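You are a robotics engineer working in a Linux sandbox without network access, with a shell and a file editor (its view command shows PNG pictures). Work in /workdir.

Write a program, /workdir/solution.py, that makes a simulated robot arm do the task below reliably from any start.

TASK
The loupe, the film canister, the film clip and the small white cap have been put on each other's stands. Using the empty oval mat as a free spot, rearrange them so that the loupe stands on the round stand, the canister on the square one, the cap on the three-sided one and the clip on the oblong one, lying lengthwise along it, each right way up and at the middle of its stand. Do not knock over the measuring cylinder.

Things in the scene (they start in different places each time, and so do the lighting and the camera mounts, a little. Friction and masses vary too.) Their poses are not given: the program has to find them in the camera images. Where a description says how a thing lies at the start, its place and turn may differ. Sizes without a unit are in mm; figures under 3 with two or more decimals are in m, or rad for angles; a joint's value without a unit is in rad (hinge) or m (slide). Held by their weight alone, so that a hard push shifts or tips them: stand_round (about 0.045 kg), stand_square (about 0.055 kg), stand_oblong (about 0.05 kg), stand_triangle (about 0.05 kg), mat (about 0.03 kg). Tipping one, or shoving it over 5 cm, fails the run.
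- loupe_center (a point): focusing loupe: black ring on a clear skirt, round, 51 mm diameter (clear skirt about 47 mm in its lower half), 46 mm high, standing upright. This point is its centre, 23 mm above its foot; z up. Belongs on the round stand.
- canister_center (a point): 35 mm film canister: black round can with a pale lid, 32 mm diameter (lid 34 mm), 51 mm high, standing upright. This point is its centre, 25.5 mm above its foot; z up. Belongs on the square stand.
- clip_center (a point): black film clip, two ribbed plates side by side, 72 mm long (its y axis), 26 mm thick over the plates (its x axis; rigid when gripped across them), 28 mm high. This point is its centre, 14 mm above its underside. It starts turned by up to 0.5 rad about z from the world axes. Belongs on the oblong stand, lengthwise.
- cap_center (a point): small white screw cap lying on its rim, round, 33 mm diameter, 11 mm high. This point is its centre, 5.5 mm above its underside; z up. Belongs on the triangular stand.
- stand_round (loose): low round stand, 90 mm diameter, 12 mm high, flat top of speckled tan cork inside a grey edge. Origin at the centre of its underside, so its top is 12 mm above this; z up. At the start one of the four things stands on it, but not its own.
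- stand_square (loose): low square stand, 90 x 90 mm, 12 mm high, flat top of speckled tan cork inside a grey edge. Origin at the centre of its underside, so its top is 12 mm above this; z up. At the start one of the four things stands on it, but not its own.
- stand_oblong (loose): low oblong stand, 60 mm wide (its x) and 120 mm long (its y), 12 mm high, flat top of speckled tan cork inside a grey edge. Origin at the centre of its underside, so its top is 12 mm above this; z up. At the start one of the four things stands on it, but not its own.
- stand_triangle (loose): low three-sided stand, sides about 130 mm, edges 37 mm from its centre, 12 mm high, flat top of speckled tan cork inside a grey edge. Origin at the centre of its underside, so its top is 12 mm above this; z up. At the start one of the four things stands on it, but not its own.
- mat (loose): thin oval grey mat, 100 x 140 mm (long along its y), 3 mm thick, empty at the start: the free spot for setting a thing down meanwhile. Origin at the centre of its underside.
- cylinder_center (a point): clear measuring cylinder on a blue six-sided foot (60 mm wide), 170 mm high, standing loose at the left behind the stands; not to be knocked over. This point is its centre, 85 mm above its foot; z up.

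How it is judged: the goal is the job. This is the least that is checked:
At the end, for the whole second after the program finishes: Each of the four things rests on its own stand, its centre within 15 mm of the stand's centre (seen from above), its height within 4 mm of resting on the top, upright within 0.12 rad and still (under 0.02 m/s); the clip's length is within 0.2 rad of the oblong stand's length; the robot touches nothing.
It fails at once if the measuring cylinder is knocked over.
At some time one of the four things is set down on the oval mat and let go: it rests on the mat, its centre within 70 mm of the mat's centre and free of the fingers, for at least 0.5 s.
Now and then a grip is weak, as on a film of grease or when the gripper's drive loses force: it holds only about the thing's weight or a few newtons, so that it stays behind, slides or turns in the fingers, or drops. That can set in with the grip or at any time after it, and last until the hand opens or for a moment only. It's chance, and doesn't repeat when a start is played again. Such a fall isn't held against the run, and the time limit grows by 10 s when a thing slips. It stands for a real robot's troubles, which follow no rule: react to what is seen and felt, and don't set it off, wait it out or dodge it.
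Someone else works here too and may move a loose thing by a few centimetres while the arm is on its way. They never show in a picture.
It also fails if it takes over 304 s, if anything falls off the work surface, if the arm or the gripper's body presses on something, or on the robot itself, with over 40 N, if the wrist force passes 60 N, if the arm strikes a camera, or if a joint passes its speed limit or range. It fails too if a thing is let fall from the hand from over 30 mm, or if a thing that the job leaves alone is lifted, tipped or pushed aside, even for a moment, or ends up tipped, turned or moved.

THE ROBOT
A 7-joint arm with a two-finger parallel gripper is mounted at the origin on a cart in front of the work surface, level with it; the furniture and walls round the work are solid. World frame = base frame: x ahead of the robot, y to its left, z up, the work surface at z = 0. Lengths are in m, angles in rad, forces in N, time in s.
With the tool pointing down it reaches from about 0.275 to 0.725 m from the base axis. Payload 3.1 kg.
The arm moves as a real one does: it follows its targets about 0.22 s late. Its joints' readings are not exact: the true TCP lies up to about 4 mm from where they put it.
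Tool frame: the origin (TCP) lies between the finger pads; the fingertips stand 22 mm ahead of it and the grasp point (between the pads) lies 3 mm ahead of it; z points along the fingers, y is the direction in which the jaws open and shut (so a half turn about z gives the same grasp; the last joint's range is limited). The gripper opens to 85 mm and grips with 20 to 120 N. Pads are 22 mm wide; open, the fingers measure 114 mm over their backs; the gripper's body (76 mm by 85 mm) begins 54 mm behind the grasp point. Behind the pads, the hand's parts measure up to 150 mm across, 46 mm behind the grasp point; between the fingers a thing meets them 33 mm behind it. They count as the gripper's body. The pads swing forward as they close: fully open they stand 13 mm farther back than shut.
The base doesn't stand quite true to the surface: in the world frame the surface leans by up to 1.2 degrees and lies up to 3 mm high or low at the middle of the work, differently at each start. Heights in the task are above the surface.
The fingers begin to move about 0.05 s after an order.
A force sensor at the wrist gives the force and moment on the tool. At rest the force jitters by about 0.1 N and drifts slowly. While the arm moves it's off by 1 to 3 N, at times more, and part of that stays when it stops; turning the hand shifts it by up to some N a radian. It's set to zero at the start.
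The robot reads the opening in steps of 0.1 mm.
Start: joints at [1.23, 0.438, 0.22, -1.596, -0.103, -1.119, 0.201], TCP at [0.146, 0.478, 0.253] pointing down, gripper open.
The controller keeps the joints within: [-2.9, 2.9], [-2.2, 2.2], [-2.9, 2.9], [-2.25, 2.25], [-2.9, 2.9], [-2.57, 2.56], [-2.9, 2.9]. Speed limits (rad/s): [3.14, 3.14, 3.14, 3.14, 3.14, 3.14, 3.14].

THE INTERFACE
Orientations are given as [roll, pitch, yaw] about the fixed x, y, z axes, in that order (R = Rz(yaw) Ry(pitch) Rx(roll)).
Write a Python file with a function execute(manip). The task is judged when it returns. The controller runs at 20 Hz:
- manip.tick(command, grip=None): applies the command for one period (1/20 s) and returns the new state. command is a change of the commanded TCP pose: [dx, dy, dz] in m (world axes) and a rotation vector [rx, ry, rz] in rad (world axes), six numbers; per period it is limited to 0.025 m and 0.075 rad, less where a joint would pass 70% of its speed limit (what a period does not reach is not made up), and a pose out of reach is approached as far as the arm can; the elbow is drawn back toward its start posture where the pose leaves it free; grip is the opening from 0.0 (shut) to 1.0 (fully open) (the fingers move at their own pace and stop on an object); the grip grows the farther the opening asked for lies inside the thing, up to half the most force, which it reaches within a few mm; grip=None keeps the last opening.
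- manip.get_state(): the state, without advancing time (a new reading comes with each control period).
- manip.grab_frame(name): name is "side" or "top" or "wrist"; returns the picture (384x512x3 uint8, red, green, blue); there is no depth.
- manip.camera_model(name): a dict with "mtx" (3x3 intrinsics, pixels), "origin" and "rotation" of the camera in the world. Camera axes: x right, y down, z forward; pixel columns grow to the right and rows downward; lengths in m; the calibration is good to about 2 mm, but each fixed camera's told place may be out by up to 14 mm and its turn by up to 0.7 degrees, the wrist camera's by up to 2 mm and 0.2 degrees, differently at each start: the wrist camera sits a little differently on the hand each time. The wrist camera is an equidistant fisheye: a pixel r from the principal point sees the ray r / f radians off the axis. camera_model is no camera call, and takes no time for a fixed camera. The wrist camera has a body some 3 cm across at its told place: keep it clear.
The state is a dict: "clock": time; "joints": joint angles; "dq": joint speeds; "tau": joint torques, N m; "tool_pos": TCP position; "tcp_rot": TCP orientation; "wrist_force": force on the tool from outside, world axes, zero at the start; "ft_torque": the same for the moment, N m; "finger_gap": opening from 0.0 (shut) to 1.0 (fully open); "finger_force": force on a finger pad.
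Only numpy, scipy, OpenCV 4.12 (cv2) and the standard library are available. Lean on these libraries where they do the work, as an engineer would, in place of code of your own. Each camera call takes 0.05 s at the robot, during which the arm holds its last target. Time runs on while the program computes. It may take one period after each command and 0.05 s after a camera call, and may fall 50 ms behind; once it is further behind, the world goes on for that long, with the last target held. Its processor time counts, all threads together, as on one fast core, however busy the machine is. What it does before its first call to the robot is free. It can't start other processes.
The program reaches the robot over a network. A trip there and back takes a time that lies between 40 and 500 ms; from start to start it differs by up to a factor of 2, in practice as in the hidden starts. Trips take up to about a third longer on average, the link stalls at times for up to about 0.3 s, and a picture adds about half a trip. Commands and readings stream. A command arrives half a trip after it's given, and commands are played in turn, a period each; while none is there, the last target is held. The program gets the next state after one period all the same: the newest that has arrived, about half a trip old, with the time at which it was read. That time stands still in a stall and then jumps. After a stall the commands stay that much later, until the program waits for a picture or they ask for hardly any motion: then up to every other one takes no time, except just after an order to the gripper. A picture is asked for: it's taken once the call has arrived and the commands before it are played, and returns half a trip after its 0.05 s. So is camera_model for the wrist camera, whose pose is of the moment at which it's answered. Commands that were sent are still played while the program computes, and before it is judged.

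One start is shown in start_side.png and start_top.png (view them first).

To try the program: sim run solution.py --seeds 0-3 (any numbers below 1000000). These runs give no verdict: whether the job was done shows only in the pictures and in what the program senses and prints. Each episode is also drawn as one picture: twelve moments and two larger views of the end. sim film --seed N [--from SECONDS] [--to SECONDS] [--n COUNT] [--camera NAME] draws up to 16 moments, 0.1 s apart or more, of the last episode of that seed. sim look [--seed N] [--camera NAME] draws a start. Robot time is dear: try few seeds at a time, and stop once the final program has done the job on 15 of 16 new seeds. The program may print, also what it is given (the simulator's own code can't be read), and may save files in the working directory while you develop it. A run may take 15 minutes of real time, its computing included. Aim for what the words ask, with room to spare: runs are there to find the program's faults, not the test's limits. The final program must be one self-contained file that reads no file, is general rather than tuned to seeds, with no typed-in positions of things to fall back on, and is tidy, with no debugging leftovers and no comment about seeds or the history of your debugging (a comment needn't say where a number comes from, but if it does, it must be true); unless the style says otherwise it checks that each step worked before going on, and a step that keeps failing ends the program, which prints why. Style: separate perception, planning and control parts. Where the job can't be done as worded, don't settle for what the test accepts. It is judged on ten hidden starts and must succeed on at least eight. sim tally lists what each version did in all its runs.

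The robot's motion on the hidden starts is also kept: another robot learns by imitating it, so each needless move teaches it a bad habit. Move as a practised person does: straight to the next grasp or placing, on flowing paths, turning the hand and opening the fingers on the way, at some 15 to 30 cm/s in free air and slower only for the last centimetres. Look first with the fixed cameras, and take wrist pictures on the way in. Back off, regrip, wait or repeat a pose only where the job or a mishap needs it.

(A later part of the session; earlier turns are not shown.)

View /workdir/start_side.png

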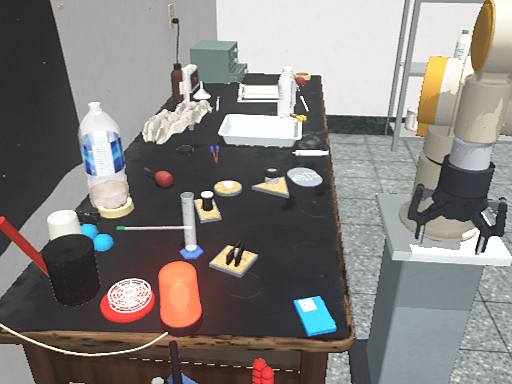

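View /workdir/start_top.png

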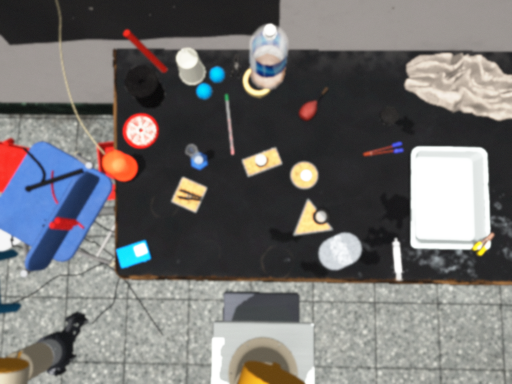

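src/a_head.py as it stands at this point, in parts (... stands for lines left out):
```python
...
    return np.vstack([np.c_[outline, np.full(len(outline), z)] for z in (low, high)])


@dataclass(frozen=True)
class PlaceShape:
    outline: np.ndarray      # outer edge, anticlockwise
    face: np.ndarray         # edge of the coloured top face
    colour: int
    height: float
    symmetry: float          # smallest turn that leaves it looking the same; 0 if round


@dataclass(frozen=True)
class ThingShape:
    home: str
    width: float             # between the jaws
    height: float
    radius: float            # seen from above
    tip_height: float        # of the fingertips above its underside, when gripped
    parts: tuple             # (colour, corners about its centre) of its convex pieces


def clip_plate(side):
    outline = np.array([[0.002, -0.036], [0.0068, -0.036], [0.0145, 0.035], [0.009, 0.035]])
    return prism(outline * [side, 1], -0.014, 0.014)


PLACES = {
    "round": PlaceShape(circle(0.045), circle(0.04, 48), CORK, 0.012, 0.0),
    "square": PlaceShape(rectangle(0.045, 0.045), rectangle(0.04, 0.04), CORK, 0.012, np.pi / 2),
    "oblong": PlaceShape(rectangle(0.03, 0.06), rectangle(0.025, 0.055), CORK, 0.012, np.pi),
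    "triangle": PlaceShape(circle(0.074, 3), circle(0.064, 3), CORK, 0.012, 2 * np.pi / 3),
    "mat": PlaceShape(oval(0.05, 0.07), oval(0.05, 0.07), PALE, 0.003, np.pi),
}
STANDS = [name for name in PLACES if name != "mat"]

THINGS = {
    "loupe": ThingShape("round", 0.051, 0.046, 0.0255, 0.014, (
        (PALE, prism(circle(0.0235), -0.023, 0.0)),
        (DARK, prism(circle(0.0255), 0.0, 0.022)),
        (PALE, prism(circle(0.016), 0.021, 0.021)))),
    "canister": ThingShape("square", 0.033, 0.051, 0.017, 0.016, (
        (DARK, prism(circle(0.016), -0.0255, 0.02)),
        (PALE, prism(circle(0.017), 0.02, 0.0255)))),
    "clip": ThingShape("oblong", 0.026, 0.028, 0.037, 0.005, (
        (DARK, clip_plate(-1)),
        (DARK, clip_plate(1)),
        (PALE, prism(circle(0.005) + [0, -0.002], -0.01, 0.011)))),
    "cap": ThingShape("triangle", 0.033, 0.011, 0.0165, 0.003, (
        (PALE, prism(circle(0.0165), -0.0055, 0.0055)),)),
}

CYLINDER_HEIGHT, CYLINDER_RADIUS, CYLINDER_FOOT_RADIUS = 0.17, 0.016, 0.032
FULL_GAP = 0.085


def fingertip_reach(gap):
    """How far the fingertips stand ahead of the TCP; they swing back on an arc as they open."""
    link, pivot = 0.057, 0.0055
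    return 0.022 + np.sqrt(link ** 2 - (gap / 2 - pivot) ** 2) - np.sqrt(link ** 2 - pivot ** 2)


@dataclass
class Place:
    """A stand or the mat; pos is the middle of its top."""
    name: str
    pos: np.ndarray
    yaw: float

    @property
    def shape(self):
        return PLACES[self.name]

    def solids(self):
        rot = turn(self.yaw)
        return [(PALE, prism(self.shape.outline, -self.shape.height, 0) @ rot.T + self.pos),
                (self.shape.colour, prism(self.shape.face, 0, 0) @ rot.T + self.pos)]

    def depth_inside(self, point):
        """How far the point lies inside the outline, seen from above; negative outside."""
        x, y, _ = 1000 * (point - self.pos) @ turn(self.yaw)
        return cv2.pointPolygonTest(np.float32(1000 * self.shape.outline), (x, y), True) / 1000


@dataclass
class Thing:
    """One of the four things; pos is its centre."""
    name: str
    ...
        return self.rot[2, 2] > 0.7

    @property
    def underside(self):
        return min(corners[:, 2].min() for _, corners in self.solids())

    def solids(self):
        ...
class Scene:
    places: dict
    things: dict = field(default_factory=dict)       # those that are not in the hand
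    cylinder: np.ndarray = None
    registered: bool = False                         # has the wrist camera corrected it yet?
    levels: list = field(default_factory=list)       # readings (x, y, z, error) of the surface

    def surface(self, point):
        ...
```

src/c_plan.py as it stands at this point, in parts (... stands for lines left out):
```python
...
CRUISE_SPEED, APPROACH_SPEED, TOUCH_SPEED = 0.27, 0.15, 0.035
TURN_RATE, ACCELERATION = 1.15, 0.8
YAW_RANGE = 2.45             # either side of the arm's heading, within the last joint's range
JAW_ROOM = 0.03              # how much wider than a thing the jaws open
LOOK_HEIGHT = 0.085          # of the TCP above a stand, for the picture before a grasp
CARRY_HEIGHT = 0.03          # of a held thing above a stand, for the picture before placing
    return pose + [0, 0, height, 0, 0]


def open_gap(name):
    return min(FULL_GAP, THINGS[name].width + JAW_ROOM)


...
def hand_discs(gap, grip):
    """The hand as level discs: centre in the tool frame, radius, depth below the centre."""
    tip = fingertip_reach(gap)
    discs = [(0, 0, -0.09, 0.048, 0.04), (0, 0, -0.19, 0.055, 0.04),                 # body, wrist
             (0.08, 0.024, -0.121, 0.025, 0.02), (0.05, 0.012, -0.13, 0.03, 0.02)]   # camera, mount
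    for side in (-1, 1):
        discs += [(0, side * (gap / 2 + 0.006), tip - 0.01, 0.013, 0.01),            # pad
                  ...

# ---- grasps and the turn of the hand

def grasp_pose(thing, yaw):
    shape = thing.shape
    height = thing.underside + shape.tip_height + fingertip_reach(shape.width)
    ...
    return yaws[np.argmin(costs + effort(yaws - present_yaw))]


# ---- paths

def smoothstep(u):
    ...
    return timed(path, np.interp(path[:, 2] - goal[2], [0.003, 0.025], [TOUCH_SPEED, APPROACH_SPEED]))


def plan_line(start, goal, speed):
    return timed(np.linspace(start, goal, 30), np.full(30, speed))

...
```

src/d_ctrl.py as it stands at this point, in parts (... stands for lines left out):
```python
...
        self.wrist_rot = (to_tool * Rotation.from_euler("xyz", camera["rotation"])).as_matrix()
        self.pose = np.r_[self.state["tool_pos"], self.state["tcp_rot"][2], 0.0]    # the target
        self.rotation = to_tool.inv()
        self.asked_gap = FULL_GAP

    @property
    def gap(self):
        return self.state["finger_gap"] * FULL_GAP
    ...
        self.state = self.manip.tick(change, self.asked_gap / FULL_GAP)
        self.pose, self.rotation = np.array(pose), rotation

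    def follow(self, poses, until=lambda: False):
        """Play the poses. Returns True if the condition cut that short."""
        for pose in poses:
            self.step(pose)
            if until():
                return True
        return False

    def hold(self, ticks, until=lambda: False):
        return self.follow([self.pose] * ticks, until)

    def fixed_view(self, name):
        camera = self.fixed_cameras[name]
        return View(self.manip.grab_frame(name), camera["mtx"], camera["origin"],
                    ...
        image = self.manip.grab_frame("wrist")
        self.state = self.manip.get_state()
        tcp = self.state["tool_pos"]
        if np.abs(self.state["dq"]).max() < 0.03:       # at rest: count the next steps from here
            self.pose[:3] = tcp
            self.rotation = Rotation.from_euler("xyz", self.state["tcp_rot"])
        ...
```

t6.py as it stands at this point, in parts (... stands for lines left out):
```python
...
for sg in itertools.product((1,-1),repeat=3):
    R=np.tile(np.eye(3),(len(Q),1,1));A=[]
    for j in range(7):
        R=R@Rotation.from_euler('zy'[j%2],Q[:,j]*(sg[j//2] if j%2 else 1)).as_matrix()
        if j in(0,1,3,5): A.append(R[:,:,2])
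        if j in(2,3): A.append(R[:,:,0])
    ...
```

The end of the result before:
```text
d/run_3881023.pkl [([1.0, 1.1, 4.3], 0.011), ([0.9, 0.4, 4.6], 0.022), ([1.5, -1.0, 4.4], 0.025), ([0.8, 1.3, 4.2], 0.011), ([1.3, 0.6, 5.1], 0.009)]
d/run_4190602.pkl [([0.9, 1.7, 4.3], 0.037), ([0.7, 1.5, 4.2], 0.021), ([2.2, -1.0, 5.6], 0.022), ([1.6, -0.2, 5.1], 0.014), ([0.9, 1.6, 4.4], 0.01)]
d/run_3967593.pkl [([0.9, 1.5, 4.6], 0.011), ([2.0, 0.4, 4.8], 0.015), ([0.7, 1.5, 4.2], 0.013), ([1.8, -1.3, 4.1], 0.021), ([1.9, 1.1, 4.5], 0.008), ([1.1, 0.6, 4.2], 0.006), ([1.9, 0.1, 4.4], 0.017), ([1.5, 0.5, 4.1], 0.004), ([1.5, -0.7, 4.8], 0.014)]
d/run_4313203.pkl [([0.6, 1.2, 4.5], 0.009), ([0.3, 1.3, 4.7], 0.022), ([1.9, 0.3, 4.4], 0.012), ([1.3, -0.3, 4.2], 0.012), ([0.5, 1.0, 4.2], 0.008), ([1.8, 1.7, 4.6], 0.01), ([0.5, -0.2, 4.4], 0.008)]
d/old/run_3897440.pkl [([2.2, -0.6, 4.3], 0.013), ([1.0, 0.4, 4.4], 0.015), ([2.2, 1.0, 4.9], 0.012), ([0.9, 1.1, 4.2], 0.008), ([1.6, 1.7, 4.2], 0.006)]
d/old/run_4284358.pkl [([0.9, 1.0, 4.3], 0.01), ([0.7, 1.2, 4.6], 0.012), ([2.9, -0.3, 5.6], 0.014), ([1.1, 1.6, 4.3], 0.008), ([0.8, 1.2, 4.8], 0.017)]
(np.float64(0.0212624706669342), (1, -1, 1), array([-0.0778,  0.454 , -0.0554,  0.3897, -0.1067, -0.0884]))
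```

```bash
cd /workdir; sed -i 's/repeat=3/repeat=7/; s/(sg\[j\/\/2\] if j%2 else 1)/sg[j]/' t6.py; python3 t6.py | tail -1
python3 - <<'E'
from ed import ed
def cut(p,a,b,new):
    p='src/'+p; s=open(p).read(); i=s.index(a); j=s.index(b,i) if b else len(s); open(p,'w').write(s[:i]+new+s[j:])
ed('a_head.py','ThingShape("oblong", 0.026,','ThingShape("oblong", 0.023,',
'''    cylinder: np.ndarray = None
''','''    cylinder: np.ndarray = None
    clutter: np.ndarray = None                       # points on whatever else lies on the bench
''','''    @property
    def underside''','''    @property
    def width(self):
        """Between the jaws; a clip on its side is taken by its ends, to be stood up."""
        return 2 * self.shape.radius if self.name == "clip" and not self.upright else self.shape.width

    @property
    def underside''')
ed('b_perc.py','''        self.shows = {DARK''','''        self.light = ramp(self.brightness, 1.3 * dark_level, 15)
        self.shows = {DARK''','''    def peak(self''','''    def cover(self, points, radius):
        """Hide the neighbourhood of each point."""
        mask = np.uint8(self.visible)
        for column, row in np.round(self.cells(points)).astype(int).tolist():
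            cv2.circle(mask, (column, row), round(radius / self.step), 0, -1)
        self.visible = mask > 0

    def peak(self''')
cut('b_perc.py','@dataclass\nclass Match','    def best(self','''@dataclass
class Match:
    thing: Thing
    evidence: float          # how much of the picture it explains, as an area
    score: float             # the same as a share of what a perfect match would explain
    in_view: float           # share of the thing that nothing hides


def edge_directions(values, blur):
    """Gradient size per cell, and cos and sin of twice its angle (the same for both signs)."""
    smooth = cv2.GaussianBlur(values, (0, 0), blur)
    size, angle = cv2.cartToPolar(cv2.Sobel(smooth, -1, 1, 0) / 8, cv2.Sobel(smooth, -1, 0, 1) / 8)
    return size, np.dstack([np.cos(2 * angle), np.sin(2 * angle)])


class ThingFinder:
    """Scores poses of a thing by the colours and edges it explains that the bare scene does not."""

    EDGE_WORTH = 0.003       # an edge in the right place counts like a strip of colour this wide

    def __init__(self, view, scene, guess, radius, step):
        self.guess = guess
        slant = flat_distance(view.origin, guess.pos) / (view.origin[2] - guess.pos[2])
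        extent = 1.25 * (max(guess.shape.radius, guess.shape.height * 0.6)
                         + slant * guess.shape.height / 2) + 2 * step
        self.stencil = Canvas(view, guess.pos, extent, step)
        self.patch = patch = Patch(view, guess.pos, extent + radius, step)
        self.blur = max(0.0008 / step, 0.6)
        patch.hide(pieces(other for other in scene.things.values() if other.name != guess.name))
        self.behind = patch.draw([s for place in scene.places.values() for s in place.solids()], DARK)
        self.gains = np.float32(np.dstack([*self.colour_gains(), self.edge_gains()]))

    def colour_gains(self):
        """What each cell gains by being covered with a black part, and with a pale one."""
        patch, behind, shows = self.patch, self.behind, self.patch.shows
        explained = np.choose(behind, [1 - patch.light, shows[PALE], shows[CORK]])
        dark = 1.2 * shows[DARK] - 0.2 - explained
        pale = 1.2 * shows[PALE] * patch.light - 0.2 - explained
        on_cork = (behind == CORK) & patch.visible
        cork_level = np.percentile(patch.brightness[on_cork], 70) + 1 if on_cork.any() else 255
        dimming = 1 - patch.brightness / cork_level
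        if patch.view.fisheye:      # against cork even the gloss on a black part is dim
            dim = ramp(dimming, 0.5, 0.06) * (1 - 0.5 * shows[CORK])
            dark = np.where(on_cork, np.maximum(dark, 2 * dim - 1), dark)
        else:                       # from afar thin black parts blur into the cork and only dim it
            dark = np.clip(2.5 * dimming - np.where(on_cork, 0.4, 1.2), -1, 1)
        return np.where(behind == DARK, -0.3 * patch.light, dark), pale

    def edge_gains(self):
        patch = self.patch
        size, direction = edge_directions(np.log(patch.brightness + 15), self.blur)
        width = np.hypot(self.blur, 0.8 * patch.view.pixel_size(self.guess.pos) / patch.step)
        return direction * ramp(2.5 * width * size, 0.2, 0.17)[..., None]

    def match(self, rot):
        """The best position for one orientation."""
        patch, thing = self.patch, replace(self.guess, rot=rot)
        ray = thing.pos - patch.view.origin
        far_first = sorted(thing.solids(), key=lambda solid: -solid[1].mean(axis=0) @ ray)
        labels = self.stencil.draw(far_first, HIDDEN)
        dark, pale = np.float32(labels == DARK), np.float32(labels == PALE)
        size, direction = edge_directions(pale - dark, self.blur)
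        size *= self.EDGE_WORTH / patch.step * patch.view.fisheye
        template = np.dstack([dark, pale, direction * size[..., None]])
        scores = cv2.matchTemplate(self.gains * patch.visible[..., None], template, cv2.TM_CCORR)
        total, thing.pos = patch.peak(scores)

        column, row = cv2.minMaxLoc(scores)[3]
        window = np.s_[row:row + len(labels), column:column + len(labels)]
        covered, visible = labels != HIDDEN, patch.visible[window]
        perfect = ((covered & (labels != self.behind[window])) + size) * (0.3 + 0.7 * visible)
        return Match(thing, total * patch.step ** 2, total / max(perfect.sum(), 0.2 * covered.sum()),
                     visible[covered].mean())

''')
cut('b_perc.py','def refine_thing','def on_ray','''def refine_thing(view, scene, guess):
    """Exact match near the guess, resting on whatever is under it."""
    guess = on_ray(view, guess, scene.floor(guess.pos) - guess.underside)
    return ThingFinder(view, scene, guess, 0.005, 0.0008).best(np.linspace(-0.16, 0.16, 9))


def resting_poses(name, foot):
    """The ways a thing that has fallen may have come to rest: standing, or on its side."""
    lying = Thing(name, foot, turn(0, np.pi / 2))
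    lying.pos = foot + UP * (foot[2] - lying.underside)
    return [standing(name, foot)] + ([lying] if name != "cap" else [])


''')
ed('b_perc.py','''        scene.things[names[i]] = candidates[i, j]
    return scene
''','''        scene.things[names[i]] = candidates[i, j]

    patch.cover(np.array([thing.pos for thing in scene.things.values()]), 0.035)
    patch.cover(np.linspace(scene.cylinder, scene.cylinder + UP * CYLINDER_HEIGHT, 5), 0.036)
    lit = (patch.rgb.max(axis=2) > 105) & patch.visible
    scene.clutter = np.array([point for point in patch.points[::3, ::3][lit[::3, ::3]] if all(
        place.depth_inside(point) < -0.012 for place in scene.places.values())]).reshape(-1, 3)
    return scene


def looks_home(view, scene, name):
    """Whether a fixed camera shows the thing mid-stand; None if the stand is hidden from it."""
    home = scene.places[THINGS[name].home]
    score, stand = search_place(Patch(view, home.pos, 0.16, 0.002), home.name)
    if score < 0.5:
        return None
    match = search_thing(view, Scene({home.name: stand}), standing(name, stand.pos), 0.04)
    return match.score > 0.1 and flat_distance(match.thing.pos, stand.pos) < 0.013
''')
cut('b_perc.py','class Tracker',None,'''class Tracker:
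    """Keeps the scene up to date from wrist pictures."""

    FAIR_SCORE, SURE_SCORE = 0.3, 0.45

    def __init__(self, scene):
        self.scene = scene

    def observe(self, view, focus=None, held=None):
        """Update the places, and the things on those other than the focus. Returns those found."""
        scene = self.scene
        if held:
            view = replace(view, blockers=(*view.blockers, *pieces([held])))
        found = set()
        for name in sorted(scene.places, key=lambda n: n != focus):
            place = scene.places[name]
            if name == focus or view.in_frame(view.project(place.pos)):
                fit = locate_place(view, place, 0.075)
                if fit.sound and (name == focus or fit.coverage > 0.6):
                    self.accept_place(view, fit, name == focus)
                    found.add(name)
        if view.in_frame(view.project(scene.cylinder)):
            foot = find_cylinder(view, scene.cylinder, 0.1)
            scene.cylinder = scene.cylinder if foot is None else foot
        for thing in list(scene.things.values()):
            place = scene.place_under(thing.pos)
            if place and place.name in found - {focus}:
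                match = self.match_thing(view, thing, 0.04)
                if match.score > self.SURE_SCORE and match.in_view > 0.95:
                    scene.things[thing.name] = match.thing
        return found

    def accept_place(self, view, fit, close):
        scene, place = self.scene, fit.place
        if close:
            x, y, z = on_ray(view, place, fit.height - place.pos[2]).pos
            scene.levels.append((x, y, z - place.shape.height, fit.height_error))
        place = on_ray(view, place, scene.surface(place.pos) + place.shape.height - place.pos[2])
        old = scene.places[place.name]
        shift = (place.pos - old.pos) * [1, 1, 0]
        if scene.registered:
            moved = [t for t in scene.things.values() if old.depth_inside(t.pos) > 0]
        else:       # the first close look shows the top camera's error, which is common to all
            moved = [*scene.things.values(), *scene.places.values()]
            scene.cylinder, scene.clutter = scene.cylinder + shift, scene.clutter + shift
            scene.registered = True
        for item in moved:
            item.pos = item.pos + shift
        scene.places[place.name] = place
        scene.settle()

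    def match_thing(self, view, guess, radius):
        match = refine_thing(view, self.scene, guess)
        if match.score < 0.6 or flat_distance(match.thing.pos, guess.pos) > 0.004:
            rough = search_thing(view, self.scene, guess, radius)
            match = max(match, refine_thing(view, self.scene, rough.thing), key=lambda m: m.evidence)
        return match

    def match_fallen(self, view, name, centre, radius):
        """The best match anywhere within the radius, standing or on its side."""
        tile, best = 0.08, {}
        offsets = np.arange(-round(radius / tile), round(radius / tile) + 1) * tile
        for dx, dy in itertools.product(offsets, offsets):
            foot = np.array([centre[0] + dx, centre[1] + dy, self.scene.surface(centre) + 0.003])
            if not (view.in_frame(view.project(foot)) and within_work(*foot[:2])):
                continue
            for guess in resting_poses(name, foot):
                finder = ThingFinder(view, self.scene, guess, 0.55 * tile, 0.002)
                finder.patch.cover(self.scene.clutter, 0.009)
                finder.patch.visible &= within_work(*finder.patch.points.transpose(2, 0, 1)[:2])
                best.setdefault(guess.upright, []).append(finder.best(np.arange(20) * np.pi / 10))
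        rough = [m for found in best.values() for m in sorted(found, key=lambda m: -m.evidence)[:3]]
        return max((self.match_thing(view, m.thing, 0.015) for m in rough),
                   key=lambda m: m.evidence * max(m.score, 0), default=None)

    def match_held(self, view, thing, jaw_axis):
        """The held thing as it now sits: it may have slid down, or swung between the pads."""
        def attempt(slide, swings):
            finder = ThingFinder(view, self.scene, replace(thing, pos=thing.pos - UP * slide),
                                 0.003, 0.001)
            return max((finder.match(Rotation.from_rotvec(swing * jaw_axis).as_matrix() @ thing.rot)
                        for swing in swings), key=lambda m: m.score)

        as_gripped = attempt(0.0, [0.0])
        if as_gripped.score > 0.6:
            return as_gripped
        shifted = max((attempt(slide, np.linspace(-0.6, 0.6, 9))
                       for slide in np.arange(0, thing.shape.height * 0.6, 0.003)),
                      key=lambda m: m.score)
        return shifted if shifted.score > as_gripped.score + 0.08 else as_gripped


''')
ed('b_perc.py','''(x > 0.24) & (np.hypot(x, y) < 0.84)       # the bench, as far as the arm gets''','within_work(x, y)',
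'''# ---- the whole scene
''','''# ---- the whole scene

def within_work(x, y):
    """Whether a point lies on the bench, about as far out as the arm gets."""
    return (x > 0.26) & (np.hypot(x, y) < 0.84)

''','''np.linalg.inv(used.T @ used)[3, 3]), 3.0)''','''np.linalg.inv(used.T @ used)[3, 3]), 3.0)''',
'''(1 + free.x[3]), error)''','''(1 + free.x[3]), error * len(good) / max(agree.sum(), 1))''')

# planning
ed('c_plan.py','''def open_gap(name):
    return min(FULL_GAP, THINGS[name].width + JAW_ROOM)''','''def open_gap(scene, thing):
    """How far to open for a thing: less on the bare bench, where it may lie close to others."""
    return min(FULL_GAP, thing.width + JAW_ROOM * (1.0 if scene.place_under(thing.pos) else 0.5))''',
'''(0, 0, -0.19, 0.055, 0.04),                 # body, wrist
''','''(0, 0, -0.19, 0.055, 0.05),                 # body, flange
             (0, 0, -WRIST_OFFSET, 0.09, 0.08),                                      # wrist
''','''JAW_ROOM =''','''WRIST_OFFSET = 0.37          # from the TCP back to the wrist joint
JAW_ROOM =''')
cut('c_plan.py','def grasp_pose','# ---- paths','''def grasp_pose(thing, yaw, tilt=0.0):
    reach = fingertip_reach(thing.width)
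    if thing.upright:
        return np.array([*thing.pos[:2], thing.underside + thing.shape.tip_height + reach, yaw, 0.0])
    height = max(thing.underside + 0.004 + reach * np.cos(tilt) + 0.011 * abs(np.sin(tilt)),
                 thing.pos[2])
    back = (height - thing.pos[2]) * np.tan(tilt)
    return np.array([*(thing.pos[:2] + back * np.array([np.cos(yaw), np.sin(yaw)])), height, yaw, tilt])


def any_yaw(present):
    return present + np.arange(-36, 37) * np.pi / 18


def grasp_options(thing, present_yaw):
    """Hand poses that grip the thing. One on its side is taken aslant, so as to be stood up."""
    if not thing.upright:
        top_end = np.arctan2(thing.rot[1, 2], thing.rot[0, 2])
        angles = [(top_end + k * np.pi, tilt) for k in range(-2, 3)
                  for tilt in ([-0.9] if k % 2 else [0.65, 0.4])]
    elif thing.name == "clip":
        angles = [(thing.yaw + (k + 0.5) * np.pi, 0.0) for k in range(-3, 3)]
    else:
        return grasp_pose(thing, 0.0) + np.outer(any_yaw(present_yaw), [0, 0, 0, 1, 0])
    return np.array([grasp_pose(thing, *pair) for pair in angles])


def release_options(grip, place, present_yaw):
    """Hand poses that stand the held thing upright on the middle of the place."""
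    tilt = np.clip(np.arctan2(-grip.rot[0, 2], -grip.rot[2, 2]), -1.2, 0.7)
    thing = grip.thing_at(np.array([0.0, 0.0, 0.0, 0.0, tilt]))
    yaws = any_yaw(present_yaw)
    if grip.name == "clip" and place.name != "mat":
        yaws = wrap(place.yaw - thing.yaw) + np.arange(-2, 3) * np.pi
    offsets = Rotation.from_euler("z", yaws[:, None]).apply([*thing.pos[:2], thing.underside])
    return np.c_[place.pos - offsets, yaws, np.full(len(yaws), tilt)]


def pose_costs(scene, poses, thing, others):
    """How awkward each hand pose at the thing is: for obstacles, the last joint and the wrist."""
    low = [(*point[:2], 0.004, 0.025, 0.008) for point in scene.clutter]
    for place in scene.places.values():
        if place.depth_inside(thing.pos) < 0:
            edge = EDGES[place.name][0][::2] @ turn(place.yaw).T + place.pos
            low += [(x, y, 0.005, z, 0.002) for x, y, z in edge]
    low = np.reshape(low, (-1, 5))
    low = low[np.linalg.norm(low[:, :2] - thing.pos[:2], axis=1) < 0.14]
    tight = crowding(poses, hand_discs(open_gap(scene, thing), None),
                     np.vstack([obstacles(scene, others), low]))
    wrist = poses[:, :3] - WRIST_OFFSET * hand_rotation(poses).apply(UP)
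    twist = np.abs(poses[:, 3] - np.arctan2(wrist[:, 1], wrist[:, 0]))
    stretch = (np.abs(np.hypot(wrist[:, 0], wrist[:, 1]) - 0.55) - 0.22).clip(0)
    return 100 * tight + 1e4 * tight ** 2 + 0.02 * twist + 1e3 * (twist > YAW_RANGE) + 1e3 * stretch


def choose_pose(scene, moves, present_yaw, grip=None):
    """The next grasp or, given a grip, release, such that all those to come need least turning."""
    things, stops = dict(scene.things), []
    for name, goal in moves:
        if grip is None:
            thing = things.pop(name)
            poses = grasp_options(thing, present_yaw)
            grip = Grip.between(poses[0], thing)
            if thing is not scene.things.get(name):     # parked by then, at a turn yet to be chosen
                poses = grasp_pose(thing, 0.0) + np.outer(any_yaw(present_yaw), [0, 0, 0, 1, 0])
            stops.append((poses, pose_costs(scene, poses, thing, things.values())))
        thing = standing(name, scene.places[goal].pos)
        poses = release_options(grip, scene.places[goal], present_yaw)
        stops.append((poses, pose_costs(scene, poses, thing, things.values())))
        things[name], grip = thing, None

    def effort(angle):
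        return np.abs(angle) + 0.3 * angle ** 2

    poses, costs = stops.pop()
    for earlier, earlier_costs in reversed(stops):
        costs = earlier_costs + (effort(earlier[:, 3:4] - poses[:, 3]) + costs).min(axis=1)
        poses = earlier
    return poses[np.argmin(costs + 1.05 * effort(poses[:, 3] - present_yaw))]


def nearest_pose(poses, wanted):
    """The option whose turn and tilt differ least from those of the wanted pose."""
    return poses[np.argmin(np.abs(poses[:, 3:] - wanted[3:]).sum(axis=1))]


def look_pose(scene, point, height, present_yaw):
    """An upright pose over the point, within reach and clear of the cylinder, for a picture."""
    distance = np.hypot(*point[:2])
    x, y = point[:2] * np.clip(distance, 0.34, 0.68) / distance
    poses = np.array([[x, y, z, yaw, 0.0] for z in (height, 0.24) for yaw in any_yaw(present_yaw)
                      if abs(yaw - np.arctan2(y, x)) < YAW_RANGE])
    tight = crowding(poses, hand_discs(FULL_GAP, None), obstacles(scene, scene.things.values()))
    return poses[np.argmin(200 * tight + np.abs(poses[:, 3] - present_yaw) + 10 * poses[:, 2])]


''')
ed('c_plan.py','''def plan_line''','''def plan_stop(start, rest):
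    """Slow down to a stop along what is left of a path."""
    poses = np.vstack([start, *rest])
    progress = np.cumsum(np.linspace(1, 0, 8)[1:-1])
    return np.array([np.interp(progress, np.arange(len(poses)), column) for column in poses.T]).T


def plan_line''')
cut('d_ctrl.py','        if np.abs(self.state["dq"])','        rot = Rot','''        self.trim_target()
''')
ed('d_ctrl.py','''        self.asked_gap = FULL_GAP
''','''        self.asked_gap = FULL_GAP
        self.trims = 0
''','''        """Play the poses. Returns True if the condition cut that short."""
        for pose in poses:
            self.step(pose)
            if until():
''','''        """Play the poses. Returns True if the condition cut that short."""
        for index, pose in enumerate(poses):
            self.step(pose)
            if until():
                if gently:
                    self.follow(plan_stop(pose, poses[index + 1:]))
''','def follow(self, poses, until=lambda: False):','def follow(self, poses, until=lambda: False, gently=False):',
'''    def fixed_view''','''    def bump_guard(self):
        """A test for a push on the hand that was not there when this was called."""
        before = self.force.copy()
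        return lambda: np.linalg.norm(self.force - before) > BUMP_FORCE

    def lost_grip(self):
        """Whether the jaws have closed as far as asked, which a thing between them would prevent."""
        return self.gap < self.asked_gap + 0.003

    def grasp(self, descent, width):
        """Go down and close on a thing. Returns the pose at which it was gripped."""
        bumped = self.bump_guard()
        if self.follow(descent, bumped) or self.hold(2, bumped):
            raise Mishap("the hand bumped into something")
        # The pads swing forward as they close; easing up keeps them from pressing the thing down.
        self.asked_gap = width - SQUEEZE
        self.step(raised(self.pose, 0.0012))
        self.hold(REPLY_TICKS, lambda: self.state["finger_force"] > FIRM_FORCE or self.lost_grip()
                  or self.gap > width + 0.01 and bumped())
        if self.lost_grip():
            raise Mishap("the jaws closed on nothing")
        if self.gap > width + 0.01:
            raise Mishap("the jaws were blocked")
        if self.state["finger_force"] <= FIRM_FORCE:
            self.grip_again(width)
        return np.r_[self.state["tool_pos"], self.pose[3:]]

    def grip_again(self, width):
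        """Renew a grip that feels weak, without moving the hand."""
        self.open(width, width + 0.012)
        self.asked_gap = width - SQUEEZE
        if not self.hold(REPLY_TICKS, lambda: self.state["finger_force"] > FIRM_FORCE):
            raise Mishap("the grip stays weak")

    def open(self, width, gap):
        self.asked_gap = min(gap, FULL_GAP)
        if not self.hold(2 * REPLY_TICKS, lambda: self.gap > width + 0.006):
            raise JobFailed("the gripper does not open")

    def release(self, descent, width, gap):
        """Go down and let go. Returns whether the thing was held all the way and met nothing."""
        bumped, lost = self.bump_guard(), []

        def opened():
            lost.append(self.lost_grip())
            return self.gap > width + 0.006

        stopped = self.follow(descent, lambda: bumped() or self.lost_grip())
        self.hold(0 if stopped else ARM_LAG_TICKS)
        self.asked_gap = gap
        if not self.hold(2 * REPLY_TICKS, opened):
            raise JobFailed("the gripper does not open")
        return not stopped and not any(lost)

    def trim_target(self):
        """Commands are changes only, so the target's true value is learnt from where the arm rests."""
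        if np.abs(self.state["dq"]).max() < 0.06:
            error = self.state["tool_pos"] - self.pose[:3]
            self.trims = 1 if np.linalg.norm(error) > 0.005 else self.trims + 1
            self.pose[:3] += error / self.trims
            if self.trims == 1:
                self.rotation = Rotation.from_euler("xyz", self.state["tcp_rot"])

    def fixed_view''','''this late
''','''this late
REPLY_TICKS = 32             # time enough for the jaws to move and for the reading to come back
SQUEEZE = 0.012              # how far inside a thing the jaws are sent
FIRM_FORCE, BUMP_FORCE = 15.0, 10.0
''')
cut('d_ctrl.py','    def open(self','    def trim_target','''    def open(self, width, gap):
        """Open until the thing is free. Returns whether it had been in the hand until then."""
        self.asked_gap, was_held = min(gap, FULL_GAP), True
        for _ in range(2 * REPLY_TICKS):
            self.hold(1)
            was_held &= self.gap > width - SQUEEZE + 0.003
            if self.gap > width + 0.006:
                return was_held
        raise JobFailed("the gripper does not open")

    def release(self, descent, width, gap):
        """Go down and let go. Returns whether the thing was held all the way and met nothing."""
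        bumped = self.bump_guard()
        stopped = self.follow(descent, lambda: bumped() or self.lost_grip())
        self.hold(0 if stopped else ARM_LAG_TICKS)
        return self.open(width, gap) and not stopped

''')
open('ed.py','a').write('''def cut(p,a,b,new):
    p='src/'+p; s=open(p).read(); i=s.index(a); j=s.index(b,i) if b else len(s); open(p,'w').write(s[:i]+new+s[j:])
''')
E
cat > src/e_job.py <<'E'
# ======================================================================================
# The job
# ======================================================================================

MAX_TRIES = 5                # for one move
MAX_MOVES = 14
TIME_LIMIT = 285.0           # no new try is begun after this
RELEASE_GAP = 0.001          # left under a thing, so that it is not pressed onto its stand


class Job:
    def __init__(self, manip):
        self.arm = Arm(manip)
        self.scene = survey(self.arm.fixed_view("top"), self.arm.fixed_view("side"))
        self.tracker = Tracker(self.scene)
        self.unsure = {"cap", "canister"}       # two white discs from above, until one is seen close
        self.fallen = set()

    def run(self):
        for _ in range(MAX_MOVES):
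            moves = plan_moves(self.scene, self.arm.pose) or self.final_check()
            if not moves:
                return
            self.move(moves)
        raise JobFailed("the things do not stay on their stands")

    def move(self, moves):
        """Make the first of the moves, finding the thing again after each mishap."""
        name, goal = moves[0]
        for _ in range(MAX_TRIES):
            if self.arm.state["clock"] > TIME_LIMIT:
                raise JobFailed("time has run out")
            try:
                grip = self.pick(moves)
                if grip:
                    self.put(grip, moves)
                return
            except Mishap as mishap:
                print(f"{name}: {mishap}")
                self.find_again(name)
                thing, place = self.scene.things[name], self.scene.places[goal]
                if goal == "mat" and thing.upright and place.depth_inside(thing.pos) > 0.025:
                    return
                if goal != "mat" and is_home(thing, self.scene):
                    return
        raise JobFailed(f"the {name} could not be moved to the {goal} place in {MAX_TRIES} tries")

    def travel(self, goal, gap):
        """Move the empty hand, setting the jaws on the way."""
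        arm = self.arm
        path = plan_transit(self.scene, arm.pose, goal, max(arm.asked_gap, gap))
        arm.follow(path[:len(path) // 2])
        arm.asked_gap = gap
        arm.follow(path[len(path) // 2:])

    # ---- picking up

    def pick(self, moves):
        """Grip the first move's thing. Returns None if a close look calls for a new plan."""
        arm, scene, name = self.arm, self.scene, moves[0][0]
        for _ in range(3):
            thing = scene.things[name]
            grasp = choose_pose(scene, moves, arm.pose[3])
            self.travel(np.r_[thing.pos[:2], thing.underside + LOOK_HEIGHT, grasp[3], 0.0],
                        open_gap(scene, thing))
            view = arm.wrist_view()
            match = self.look_at(view, name)
            if name in self.unsure and self.swap_if_mistaken(view, match):
                return None
            if match.score < Tracker.FAIR_SCORE:
                raise Mishap("it is not where it was")
            thing = scene.things[name] = match.thing
            if match.in_view > 0.8 and flat_distance(thing.pos, arm.pose) < 0.045:
                break
        if moves[0][1] != "mat" and is_home(thing, scene):
            return None

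        grasp = nearest_pose(grasp_options(thing, arm.pose[3]), grasp)
        if not thing.upright:
            self.travel(raised(grasp, 0.06), arm.asked_gap)
        overlap = thing.shape.height - thing.shape.tip_height
        gripped_at = arm.grasp(plan_descent(arm.pose, grasp, overlap + 0.004), thing.width)
        grip = Grip.between(gripped_at, scene.things.pop(name))
        grip.pos[1] = 0.0       # the jaws centre it
        return grip

    def look_at(self, view, name):
        scene = self.scene
        place = scene.place_under(scene.things[name].pos)
        self.tracker.observe(view, place and place.name)
        if name in self.fallen:
            return self.tracker.match_any_way_up(view, scene.things[name], 0.03)
        return self.tracker.match_thing(view, scene.things[name], 0.06)

    def swap_if_mistaken(self, view, match):
        """Exchange the cap and the canister in the scene if the other one fits the picture better."""
        things, name = self.scene.things, match.thing.name
        other, = self.unsure - {name}
        self.unsure = set()
        feet = {n: np.r_[things[n].pos[:2], things[n].underside] for n in (name, other)}
        swapped = {**things, name: standing(name, feet[other]), other: standing(other, feet[name])}
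        rival = Tracker(replace(self.scene, things=swapped)).match_thing(view, swapped[other], 0.04)
        mistaken = rival.evidence > match.evidence and rival.score > Tracker.SURE_SCORE
        if mistaken:
            things.update(swapped)
        return mistaken

    # ---- setting down

    def carry(self, grip, goal):
        arm = self.arm
        last_held_at = arm.state["tool_pos"]

        def lost():
            nonlocal last_held_at
            if not arm.lost_grip():
                last_held_at = arm.state["tool_pos"]
            return arm.lost_grip()

        if arm.follow(plan_transit(self.scene, arm.pose, goal, arm.gap, grip), lost, gently=True):
            self.lose(grip, last_held_at, "it slipped out of the hand")

    def lose(self, grip, where, reason):
        self.scene.things[grip.name] = standing(grip.name, np.r_[where[:2], self.scene.floor(where)])
        raise Mishap(reason)

    def put(self, grip, moves):
        arm, scene, goal = self.arm, self.scene, moves[0][1]
        width = arm.asked_gap + SQUEEZE
        if abs(arm.pose[4]) > 0.2:
            arm.follow(plan_line(arm.pose, raised(arm.pose, 0.05), APPROACH_SPEED))
        for height in CARRY_HEIGHT + np.array([0.0, 0.05, 0.11]):
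            release = choose_pose(scene, moves, arm.pose[3], grip)
            self.carry(grip, np.r_[raised(release, height + 0.02 * abs(release[4]))[:4], 0.0])
            view = arm.wrist_view()
            if arm.lost_grip():
                self.lose(grip, arm.pose, "it slipped out of the hand")
            pose = np.r_[arm.state["tool_pos"], arm.pose[3:]]
            held = grip.thing_at(pose)
            if goal in self.tracker.observe(view, goal, held):
                break
        else:
            raise JobFailed(f"the {goal} place cannot be found")

        seen = self.tracker.match_held(view, held, hand_rotation(pose).apply([0, 1, 0]))
        clearance = RELEASE_GAP
        if seen.score > Tracker.FAIR_SCORE and abs(seen.thing.underside - held.underside) > 0.001:
            print(f"{grip.name}: it has shifted in the hand")
            grip, clearance = Grip.between(pose, seen.thing), 3 * RELEASE_GAP
        options = release_options(grip, scene.places[goal], arm.pose[3])
        release = raised(nearest_pose(options, release), clearance)
        if abs(release[4]) > 0.2:
            self.carry(grip, raised(release, 0.045))
        set_down = arm.release(plan_descent(arm.pose, release, 0.01), width, width + JAW_ROOM)
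        if not set_down:
            self.lose(grip, release, "it was not set down cleanly")
        scene.things[grip.name] = grip.thing_at(release)
        scene.settle()
        if abs(release[4]) > 0.2:
            arm.follow(plan_line(arm.pose, raised(arm.pose, 0.06), APPROACH_SPEED))
        if grip.name in self.fallen or clearance > RELEASE_GAP:
            self.find_again(grip.name)      # after trouble, see that it really stands there

    # ---- checks and recovery

    def find_again(self, name):
        """Look for a thing: first where it should be, then all over the work."""
        arm, scene = self.arm, self.scene
        thing = scene.things[name]
        self.fallen.add(name)
        if arm.asked_gap < thing.width and not arm.lost_grip():
            arm.open(thing.width, thing.width + JAW_ROOM / 2)
        spots = [(thing.pos, 0.14, 0.1), (thing.pos, 0.24, 0.25)]
        for place in scene.places.values():
            if all(flat_distance(place.pos, point) > 0.15 for point, _, _ in spots):
                spots.append((place.pos, 0.24, 0.25))
        for point, height, radius in spots:
            self.travel(look_pose(scene, point, height, arm.pose[3]), FULL_GAP)
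            view = arm.wrist_view()
            del scene.things[name]
            self.tracker.observe(view)
            match = self.tracker.match_fallen(view, name, point, radius)
            found = match and match.score > Tracker.FAIR_SCORE
            scene.things[name] = match.thing if found else thing
            if found:
                return
        raise JobFailed(f"the {name} cannot be found")

    def final_check(self):
        """Lift the hand clear and see that all is in place. Returns the moves still needed."""
        arm, scene = self.arm, self.scene
        if arm.pose[2] < 0.12:
            self.travel(np.r_[arm.pose[:2], 0.16, arm.pose[3], 0.0], arm.asked_gap)
        view = arm.wrist_view()
        stands = self.tracker.observe(view)
        doubted = {name for name, thing in scene.things.items() if thing.shape.home not in stands
                   or refine_thing(view, scene, thing).score < Tracker.SURE_SCORE}
        seen_amiss = {name for name in doubted if THINGS[name].home in stands}
        for camera in ("top", "side"):
            if doubted:
                view = arm.fixed_view(camera)
                verdicts = {name: looks_home(view, scene, name) for name in doubted}
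                doubted -= {name for name, home in verdicts.items() if home}
                seen_amiss |= {name for name, home in verdicts.items() if home is not None}
        for name in sorted(doubted & seen_amiss):
            print(f"{name}: it does not look in place")
            self.find_again(name)
        return plan_moves(scene, arm.pose)


def execute(manip):
    try:
        Job(manip).run()
        print("Done: each thing is on its own stand.")
    except JobFailed as failure:
        print(f"Stopped: {failure}.")
E
python3 - <<'E'
from ed import *
ed('b_perc.py','''    def match_fallen''','''    def match_any_way_up(self, view, guess, radius):
        poses = resting_poses(guess.name, np.r_[guess.pos[:2], guess.underside])
        return max((self.match_thing(view, pose, radius) for pose in poses), key=lambda m: m.evidence)

    def match_fallen''')
E
cat >> src/z_rec.py <<'E'
import copy
def _spy(cls,n,fmt):
    fn=getattr(cls,n)
    def f(self,*a,**k):
        pre=fmt(self,a); r=fn(self,*a,**k); pre(r); return r
    setattr(cls,n,f)
def _la(self,a):
    p0=self.scene.things[a[1]].pos.copy()
    return lambda m: print('%.1f pick %s yaw %.2f sc %.2f vis %.2f up %d d'%(self.arm.state['clock'],a[1],self.arm.pose[3],m.score,m.in_view,m.thing.upright),((m.thing.pos-p0)*1000).round(1),'lv %.1f'%(self.scene.levels[-1][2]*1000 if self.scene.levels else 99))
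_spy(Job,'look_at',_la)
def _ob(self,a):
    sc=self.scene; p0={n:p.pos.copy() for n,p in sc.places.items()}; p0['cyl']=sc.cylinder.copy(); reg=sc.registered
    SNAP.append(dict(origin=a[0].origin,focus=a[1] if len(a)>1 else None,held=dict(a[2].__dict__) if len(a)>2 else None,scene={**sc.__dict__,'levels':list(sc.levels),'places':[dict(p.__dict__) for p in sc.places.values()],'things':[dict(p.__dict__) for p in sc.things.values()]}))
    def post(r):
        p1={n:p.pos for n,p in sc.places.items()}; p1['cyl']=sc.cylinder
        for n in p0:
            if reg and flat_distance(p0[n],p1[n])>.014: print('     MOVED',n,((p1[n]-p0[n])*1000).round())
        if len(a)>1 and a[1] and a[1] not in r: print('     NOFOCUS',a[1])
    return post
_spy(Tracker,'observe',_ob)
_spy(Tracker,'match_held',lambda s,a:lambda m:print('     held sc %.2f up %.2f d'%(m.score,m.thing.rot[2,2]),((m.thing.pos-a[1].pos)*1000).round(1),'lv %.1f'%(s.scene.levels[-1][2]*1000)))
_spy(Tracker,'match_fallen',lambda s,a:lambda m:print('     FALLEN',m and (round(m.score,2),m.thing.upright,m.thing.pos),a[2]))
def _rl(s,a):
    k=len(s.manip.log); f=s.state['finger_force']; f0=s.force[2]
    def post(r):
        F=max(l[2]['wrist_force'][2] for l in s.manip.log[k:])-f0
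        if f<40 or F>4 or not r: print('     release ok %d grip %.1f N press %.1f'%(r,f,F))
    return post
_spy(Arm,'release',_rl)
_spy(Job,'final_check',lambda s,a:lambda r:print('final',{n:round(flat_distance(t.pos,s.scene.places[t.shape.home].pos)*1000,1) for n,t in s.scene.things.items()},'clip %.2f'%wrap(s.scene.things['clip'].yaw-s.scene.places['oblong'].yaw,np.pi)))
_lh=looks_home
def looks_home(v,s,n):
    r=_lh(v,s,n); print('     looks',n,'top' if v.origin[2]>1 else 'side',r); return r
E
sh mk.sh; sim run dev.py --seeds 0-3
```

```text
(np.float64(0.017377051873034857), (1, 1, -1, -1, 1, -1, 1), array([-0.2362,  0.3919, -0.0182,  0.3563, -0.039 , -0.266 ]))
seed 0: ran (58.17 s, 2.23 s of it while the program computed)
  peaks (forces smoothed over 0.04 s; joint_speed as a share of its limit): {'wrist_N': 34.71, 'joint_speed': 0.32}
  printed:
    d/run_4190602.pkl
    4.7 pick canister yaw 0.40 sc 0.79 vis 1.00 up 1 d [-9.4 -3.3  5.3] lv 5.5
         held sc 0.57 up 1.00 d [-2. -2.  0.] lv -0.1
    13.9 pick clip yaw 1.31 sc 0.63 vis 1.00 up 1 d [-2.   2.1 -4.1] lv -3.6
         held sc 0.48 up 1.00 d [-1.  0.  0.] lv 4.0
    23.9 pick canister yaw 1.17 sc 0.66 vis 1.00 up 1 d [ 2.8 -2.7  0.9] lv 1.2
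         held sc 0.63 up 1.00 d [0. 0. 0.] lv 0.4
         release ok 1 grip 59.3 N press 30.6
    31.7 pick loupe yaw 1.17 sc 0.70 vis 1.00 up 1 d [-1.5  2.8 -0.3] lv 0.9
         held sc 0.55 up 1.00 d [-1. -3.  0.] lv 1.2
    40.0 pick cap yaw 1.17 sc 0.75 vis 1.00 up 1 d [-2.3  5.6 -0.6] lv 2.7
         held sc 0.65 up 1.00 d [ 1. -3.  0.] lv 2.5
         release ok 1 grip 59.2 N press 5.7
    48.1 pick loupe yaw 1.17 sc 0.67 vis 1.00 up 1 d [ 6.9 -2.7  0.2] lv 0.9
         held sc 0.64 up 1.00 d [1. 0. 0.] lv 3.1
         looks canister top True
         looks cap top None
         looks clip top None
         looks cap side None
         looks clip side True
    final {'clip': 0.0, 'canister': 0.0, 'cap': 0.0, 'loupe': 3.6} clip 0.00
    Done: each thing is on its own stand.
seed 1: ran (147.72 s, 49.64 s of it while the program computed)
  peaks (forces smoothed over 0.04 s; joint_speed as a share of its limit): {'wrist_N': 25.86, 'joint_speed': 0.69}
  printed:
    d/run_4313203.pkl
    4.4 pick loupe yaw 1.27 sc 0.62 vis 0.94 up 1 d [  7.9 -23.7   0.1] lv 0.1
         held sc 0.60 up 0.99 d [-2. -3.  0.] lv -2.1
    loupe: it has shifted in the hand
         FALLEN (np.float64(0.24), np.True_, array([ 0.6162, -0.2134,  0.0241])) [ 0.6142 -0.2166  0.0241]
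         FALLEN (np.float64(0.36), np.False_, array([ 0.6634, -0.2142,  0.0266])) [ 0.6142 -0.2166  0.0241]
    21.1 pick cap yaw 1.27 sc 0.65 vis 1.00 up 1 d [1.5 1.4 1. ] lv -0.4
         held sc 0.68 up 1.00 d [-2. -2.  0.] lv 0.7
         release ok 1 grip 59.1 N press 23.1
    30.0 pick canister yaw 1.27 sc 0.70 vis 1.00 up 1 d [ 5.8 -3.1 -2.4] lv -3.1
         held sc 0.61 up 1.00 d [-2. -1.  0.] lv 0.5
         release ok 1 grip 59.3 N press 8.4
    38.9 pick clip yaw 1.41 sc 0.23 vis 1.00 up 1 d [ 2.  -0.3 -0.2] lv -1.7
    clip: it is not where it was
         FALLEN (np.float64(0.32), np.True_, array([ 0.668 , -0.0093,  0.0116])) [ 0.554  -0.0446  0.0246]
    45.2 pick clip yaw -0.04 sc 0.39 vis 0.89 up 1 d [-16.    3.6   0.1] lv -1.7
    clip: the jaws closed on nothing
         FALLEN (np.float64(0.38), np.True_, array([ 0.5466, -0.0449,  0.0246])) [ 0.6521 -0.0057  0.0116]
    54.1 pick clip yaw -1.92 sc 0.67 vis 1.00 up 1 d [ 7.9  2.7 -0.4] lv -2.2
         NOFOCUS oblong
         held sc 0.53 up 1.00 d [1. 0. 0.] lv -4.5
         FALLEN (np.float64(0.18), np.True_, array([0.6108, 0.1963, 0.0231])) [0.609  0.1952 0.0231]
         FALLEN (np.float64(0.23), np.True_, array([0.8206, 0.1686, 0.0103])) [0.609  0.1952 0.0231]
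         FALLEN (np.float64(0.28), np.True_, array([ 0.784 , -0.0326,  0.0108])) [ 0.5478 -0.0406  0.0102]
         FALLEN (np.float64(0.35), np.False_, array([ 0.5095, -0.0929,  0.0133])) [ 0.613  -0.2154  0.0012]
    91.6 pick clip yaw 0.82 sc 0.36 vis 0.84 up 0 d [  2.8 -34.8  -0. ] lv -4.5
    clip: the jaws closed on nothing
         FALLEN (np.float64(0.27), np.False_, array([ 0.4822, -0.1256,  0.0137])) [ 0.5123 -0.1276  0.0133]
         FALLEN (np.float64(0.36), np.True_, array([ 0.7345, -0.3975,  0.0123])) [ 0.5123 -0.1276  0.0133]
    111.1 pick clip yaw -1.42 sc 0.20 vis 1.00 up 1 d [ 2.  19.2 -0.1] lv -4.5
    clip: it is not where it was
         FALLEN (np.float64(0.33), np.False_, array([ 0.5937, -0.3051,  0.0131])) [ 0.7345 -0.3975  0.0123]
    118.2 pick clip yaw 1.15 sc 0.17 vis 1.00 up 0 d [-27.1  22.9   0.2] lv -4.5
    clip: it is not where it was
         FALLEN (np.float64(0.23), np.True_, array([ 0.7152, -0.3777,  0.0122])) [ 0.5937 -0.3051  0.0131]
         FALLEN (np.float64(0.35), np.False_, array([ 0.518 , -0.1912,  0.0135])) [ 0.5937 -0.3051  0.0131]
    131.2 pick clip yaw 0.04 sc 0.34 vis 1.00 up 0 d [ 3.2  6.8 -0. ] lv -4.5
    clip: the jaws closed on nothing
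         FALLEN (np.float64(0.32), np.False_, array([ 0.5212, -0.1804,  0.0134])) [ 0.5211 -0.1844  0.0135]
    139.7 pick clip yaw 0.04 sc 0.44 vis 1.00 up 0 d [0.8 0.8 0. ] lv -4.5
    clip: the jaws closed on nothing
         FALLEN (np.float64(0.31), np.False_, array([ 0.5189, -0.1742,  0.0134])) [ 0.522  -0.1796  0.0135]
    Stopped: the clip could not be moved to the oblong place in 5 tries.
seed 2: stopped at 76.82 s: the arm or the gripper's body pressed on something with over 40 N (gripper body on loupe_c0) (76.82 s, 13.99 s of it while the program computed)
  peaks (forces smoothed over 0.04 s; joint_speed as a share of its limit): {'wrist_N': 40.3, 'joint_speed': 0.67}
  printed:
    d/run_3967593.pkl
    6.4 pick clip yaw 1.57 sc 0.59 vis 1.00 up 1 d [-11.7  -5.2  -2. ] lv -2.0
         MOVED cyl [-14.  -2.   0.]
         held sc 0.29 up 1.00 d [0. 0. 0.] lv -0.6
         release ok 1 grip 58.4 N press 11.4
    16.6 pick canister yaw 1.61 sc 0.70 vis 1.00 up 1 d [ 1.6 -0.9 -2.1] lv -4.6
         held sc 0.53 up 1.00 d [0. 3. 0.] lv -2.1
    25.4 pick cap yaw 1.61 sc 0.64 vis 1.00 up 1 d [-1.7  2.7 -2.8] lv -5.2
    cap: it slipped out of the hand
         FALLEN (np.float64(0.64), np.True_, array([ 0.4257, -0.1304,  0.0125])) [ 0.4307 -0.1344  0.0125]
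    33.0 pick cap yaw 1.61 sc 0.64 vis 1.00 up 1 d [ 4.6 -3.5  0.3] lv -4.2
         held sc 0.68 up 1.00 d [ 1. -1.  0.] lv -4.8
         FALLEN (np.float64(0.68), np.True_, array([ 0.6886, -0.1605,  0.0129])) [ 0.6879 -0.1597  0.0129]
    43.6 pick loupe yaw 1.61 sc 0.68 vis 1.00 up 1 d [-2.1  3.4 -0.4] lv -5.5
         held sc 0.34 up 1.00 d [-3. -3.  0.] lv -3.0
    52.4 pick clip yaw 1.61 sc 0.24 vis 1.00 up 1 d [-0.8  1.9  0.3] lv -0.0
    clip: it is not where it was
         FALLEN (np.float64(0.22), np.True_, array([0.3777, 0.2247, 0.0167])) [0.3793 0.2255 0.0167]
         FALLEN (np.float64(0.26), np.True_, array([0.5633, 0.0844, 0.0125])) [0.3793 0.2255 0.0167]
         FALLEN (np.float64(0.44), np.False_, array([ 0.5041, -0.1352,  0.0098])) [ 0.4393 -0.1272  0.0074]
    73.6 pick clip yaw -0.31 sc 0.49 vis 0.99 up 0 d [ -6.9 -24.8  -0.2] lv -0.0
seed 3: ran (62.17 s, 2.32 s of it while the program computed)
  peaks (forces smoothed over 0.04 s; joint_speed as a share of its limit): {'wrist_N': 44.58, 'joint_speed': 0.38}
  printed:
    d/run_3881023.pkl
    6.0 pick canister yaw 1.10 sc 0.92 vis 1.00 up 1 d [-10.5   3.4  -3.7] lv -3.8
         held sc 0.59 up 1.00 d [0. 0. 0.] lv -5.2
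    15.7 pick cap yaw 0.40 sc 0.74 vis 1.00 up 1 d [ 2.3  2.1 -2. ] lv -4.8
         held sc 0.69 up 1.00 d [-1.  0.  0.] lv -8.7
         release ok 1 grip 59.1 N press 13.0
    24.4 pick canister yaw -0.30 sc 0.52 vis 1.00 up 1 d [-0.7 -0.7  0.5] lv -4.4
         held sc 0.60 up 1.00 d [0. 1. 0.] lv -4.5
         release ok 1 grip 8.6 N press 0.8
    35.2 pick clip yaw -1.21 sc 0.70 vis 1.00 up 1 d [ 3.7  1.  -1.8] lv -6.8
         held sc 0.48 up 1.00 d [0. 2. 0.] lv -4.6
    44.0 pick loupe yaw -1.21 sc 0.78 vis 1.00 up 1 d [2.1 1.4 3.6] lv -1.3
         held sc 0.61 up 1.00 d [-2.  3.  0.] lv -5.9
    52.1 pick clip yaw -1.21 sc 0.68 vis 1.00 up 1 d [-2.   3.1 -0.2] lv -5.8
         NOFOCUS oblong
         NOFOCUS oblong
         NOFOCUS oblong
    Stopped: the oblong place cannot be found.
seed 0 drawn, picture: /workdir/pics/film_14_0.png
seed 1 drawn, picture: /workdir/pics/film_14_1.png
seed 2 drawn, picture: /workdir/pics/film_14_2.png
seed 3 drawn, picture: /workdir/pics/film_14_3.png
4 run
```

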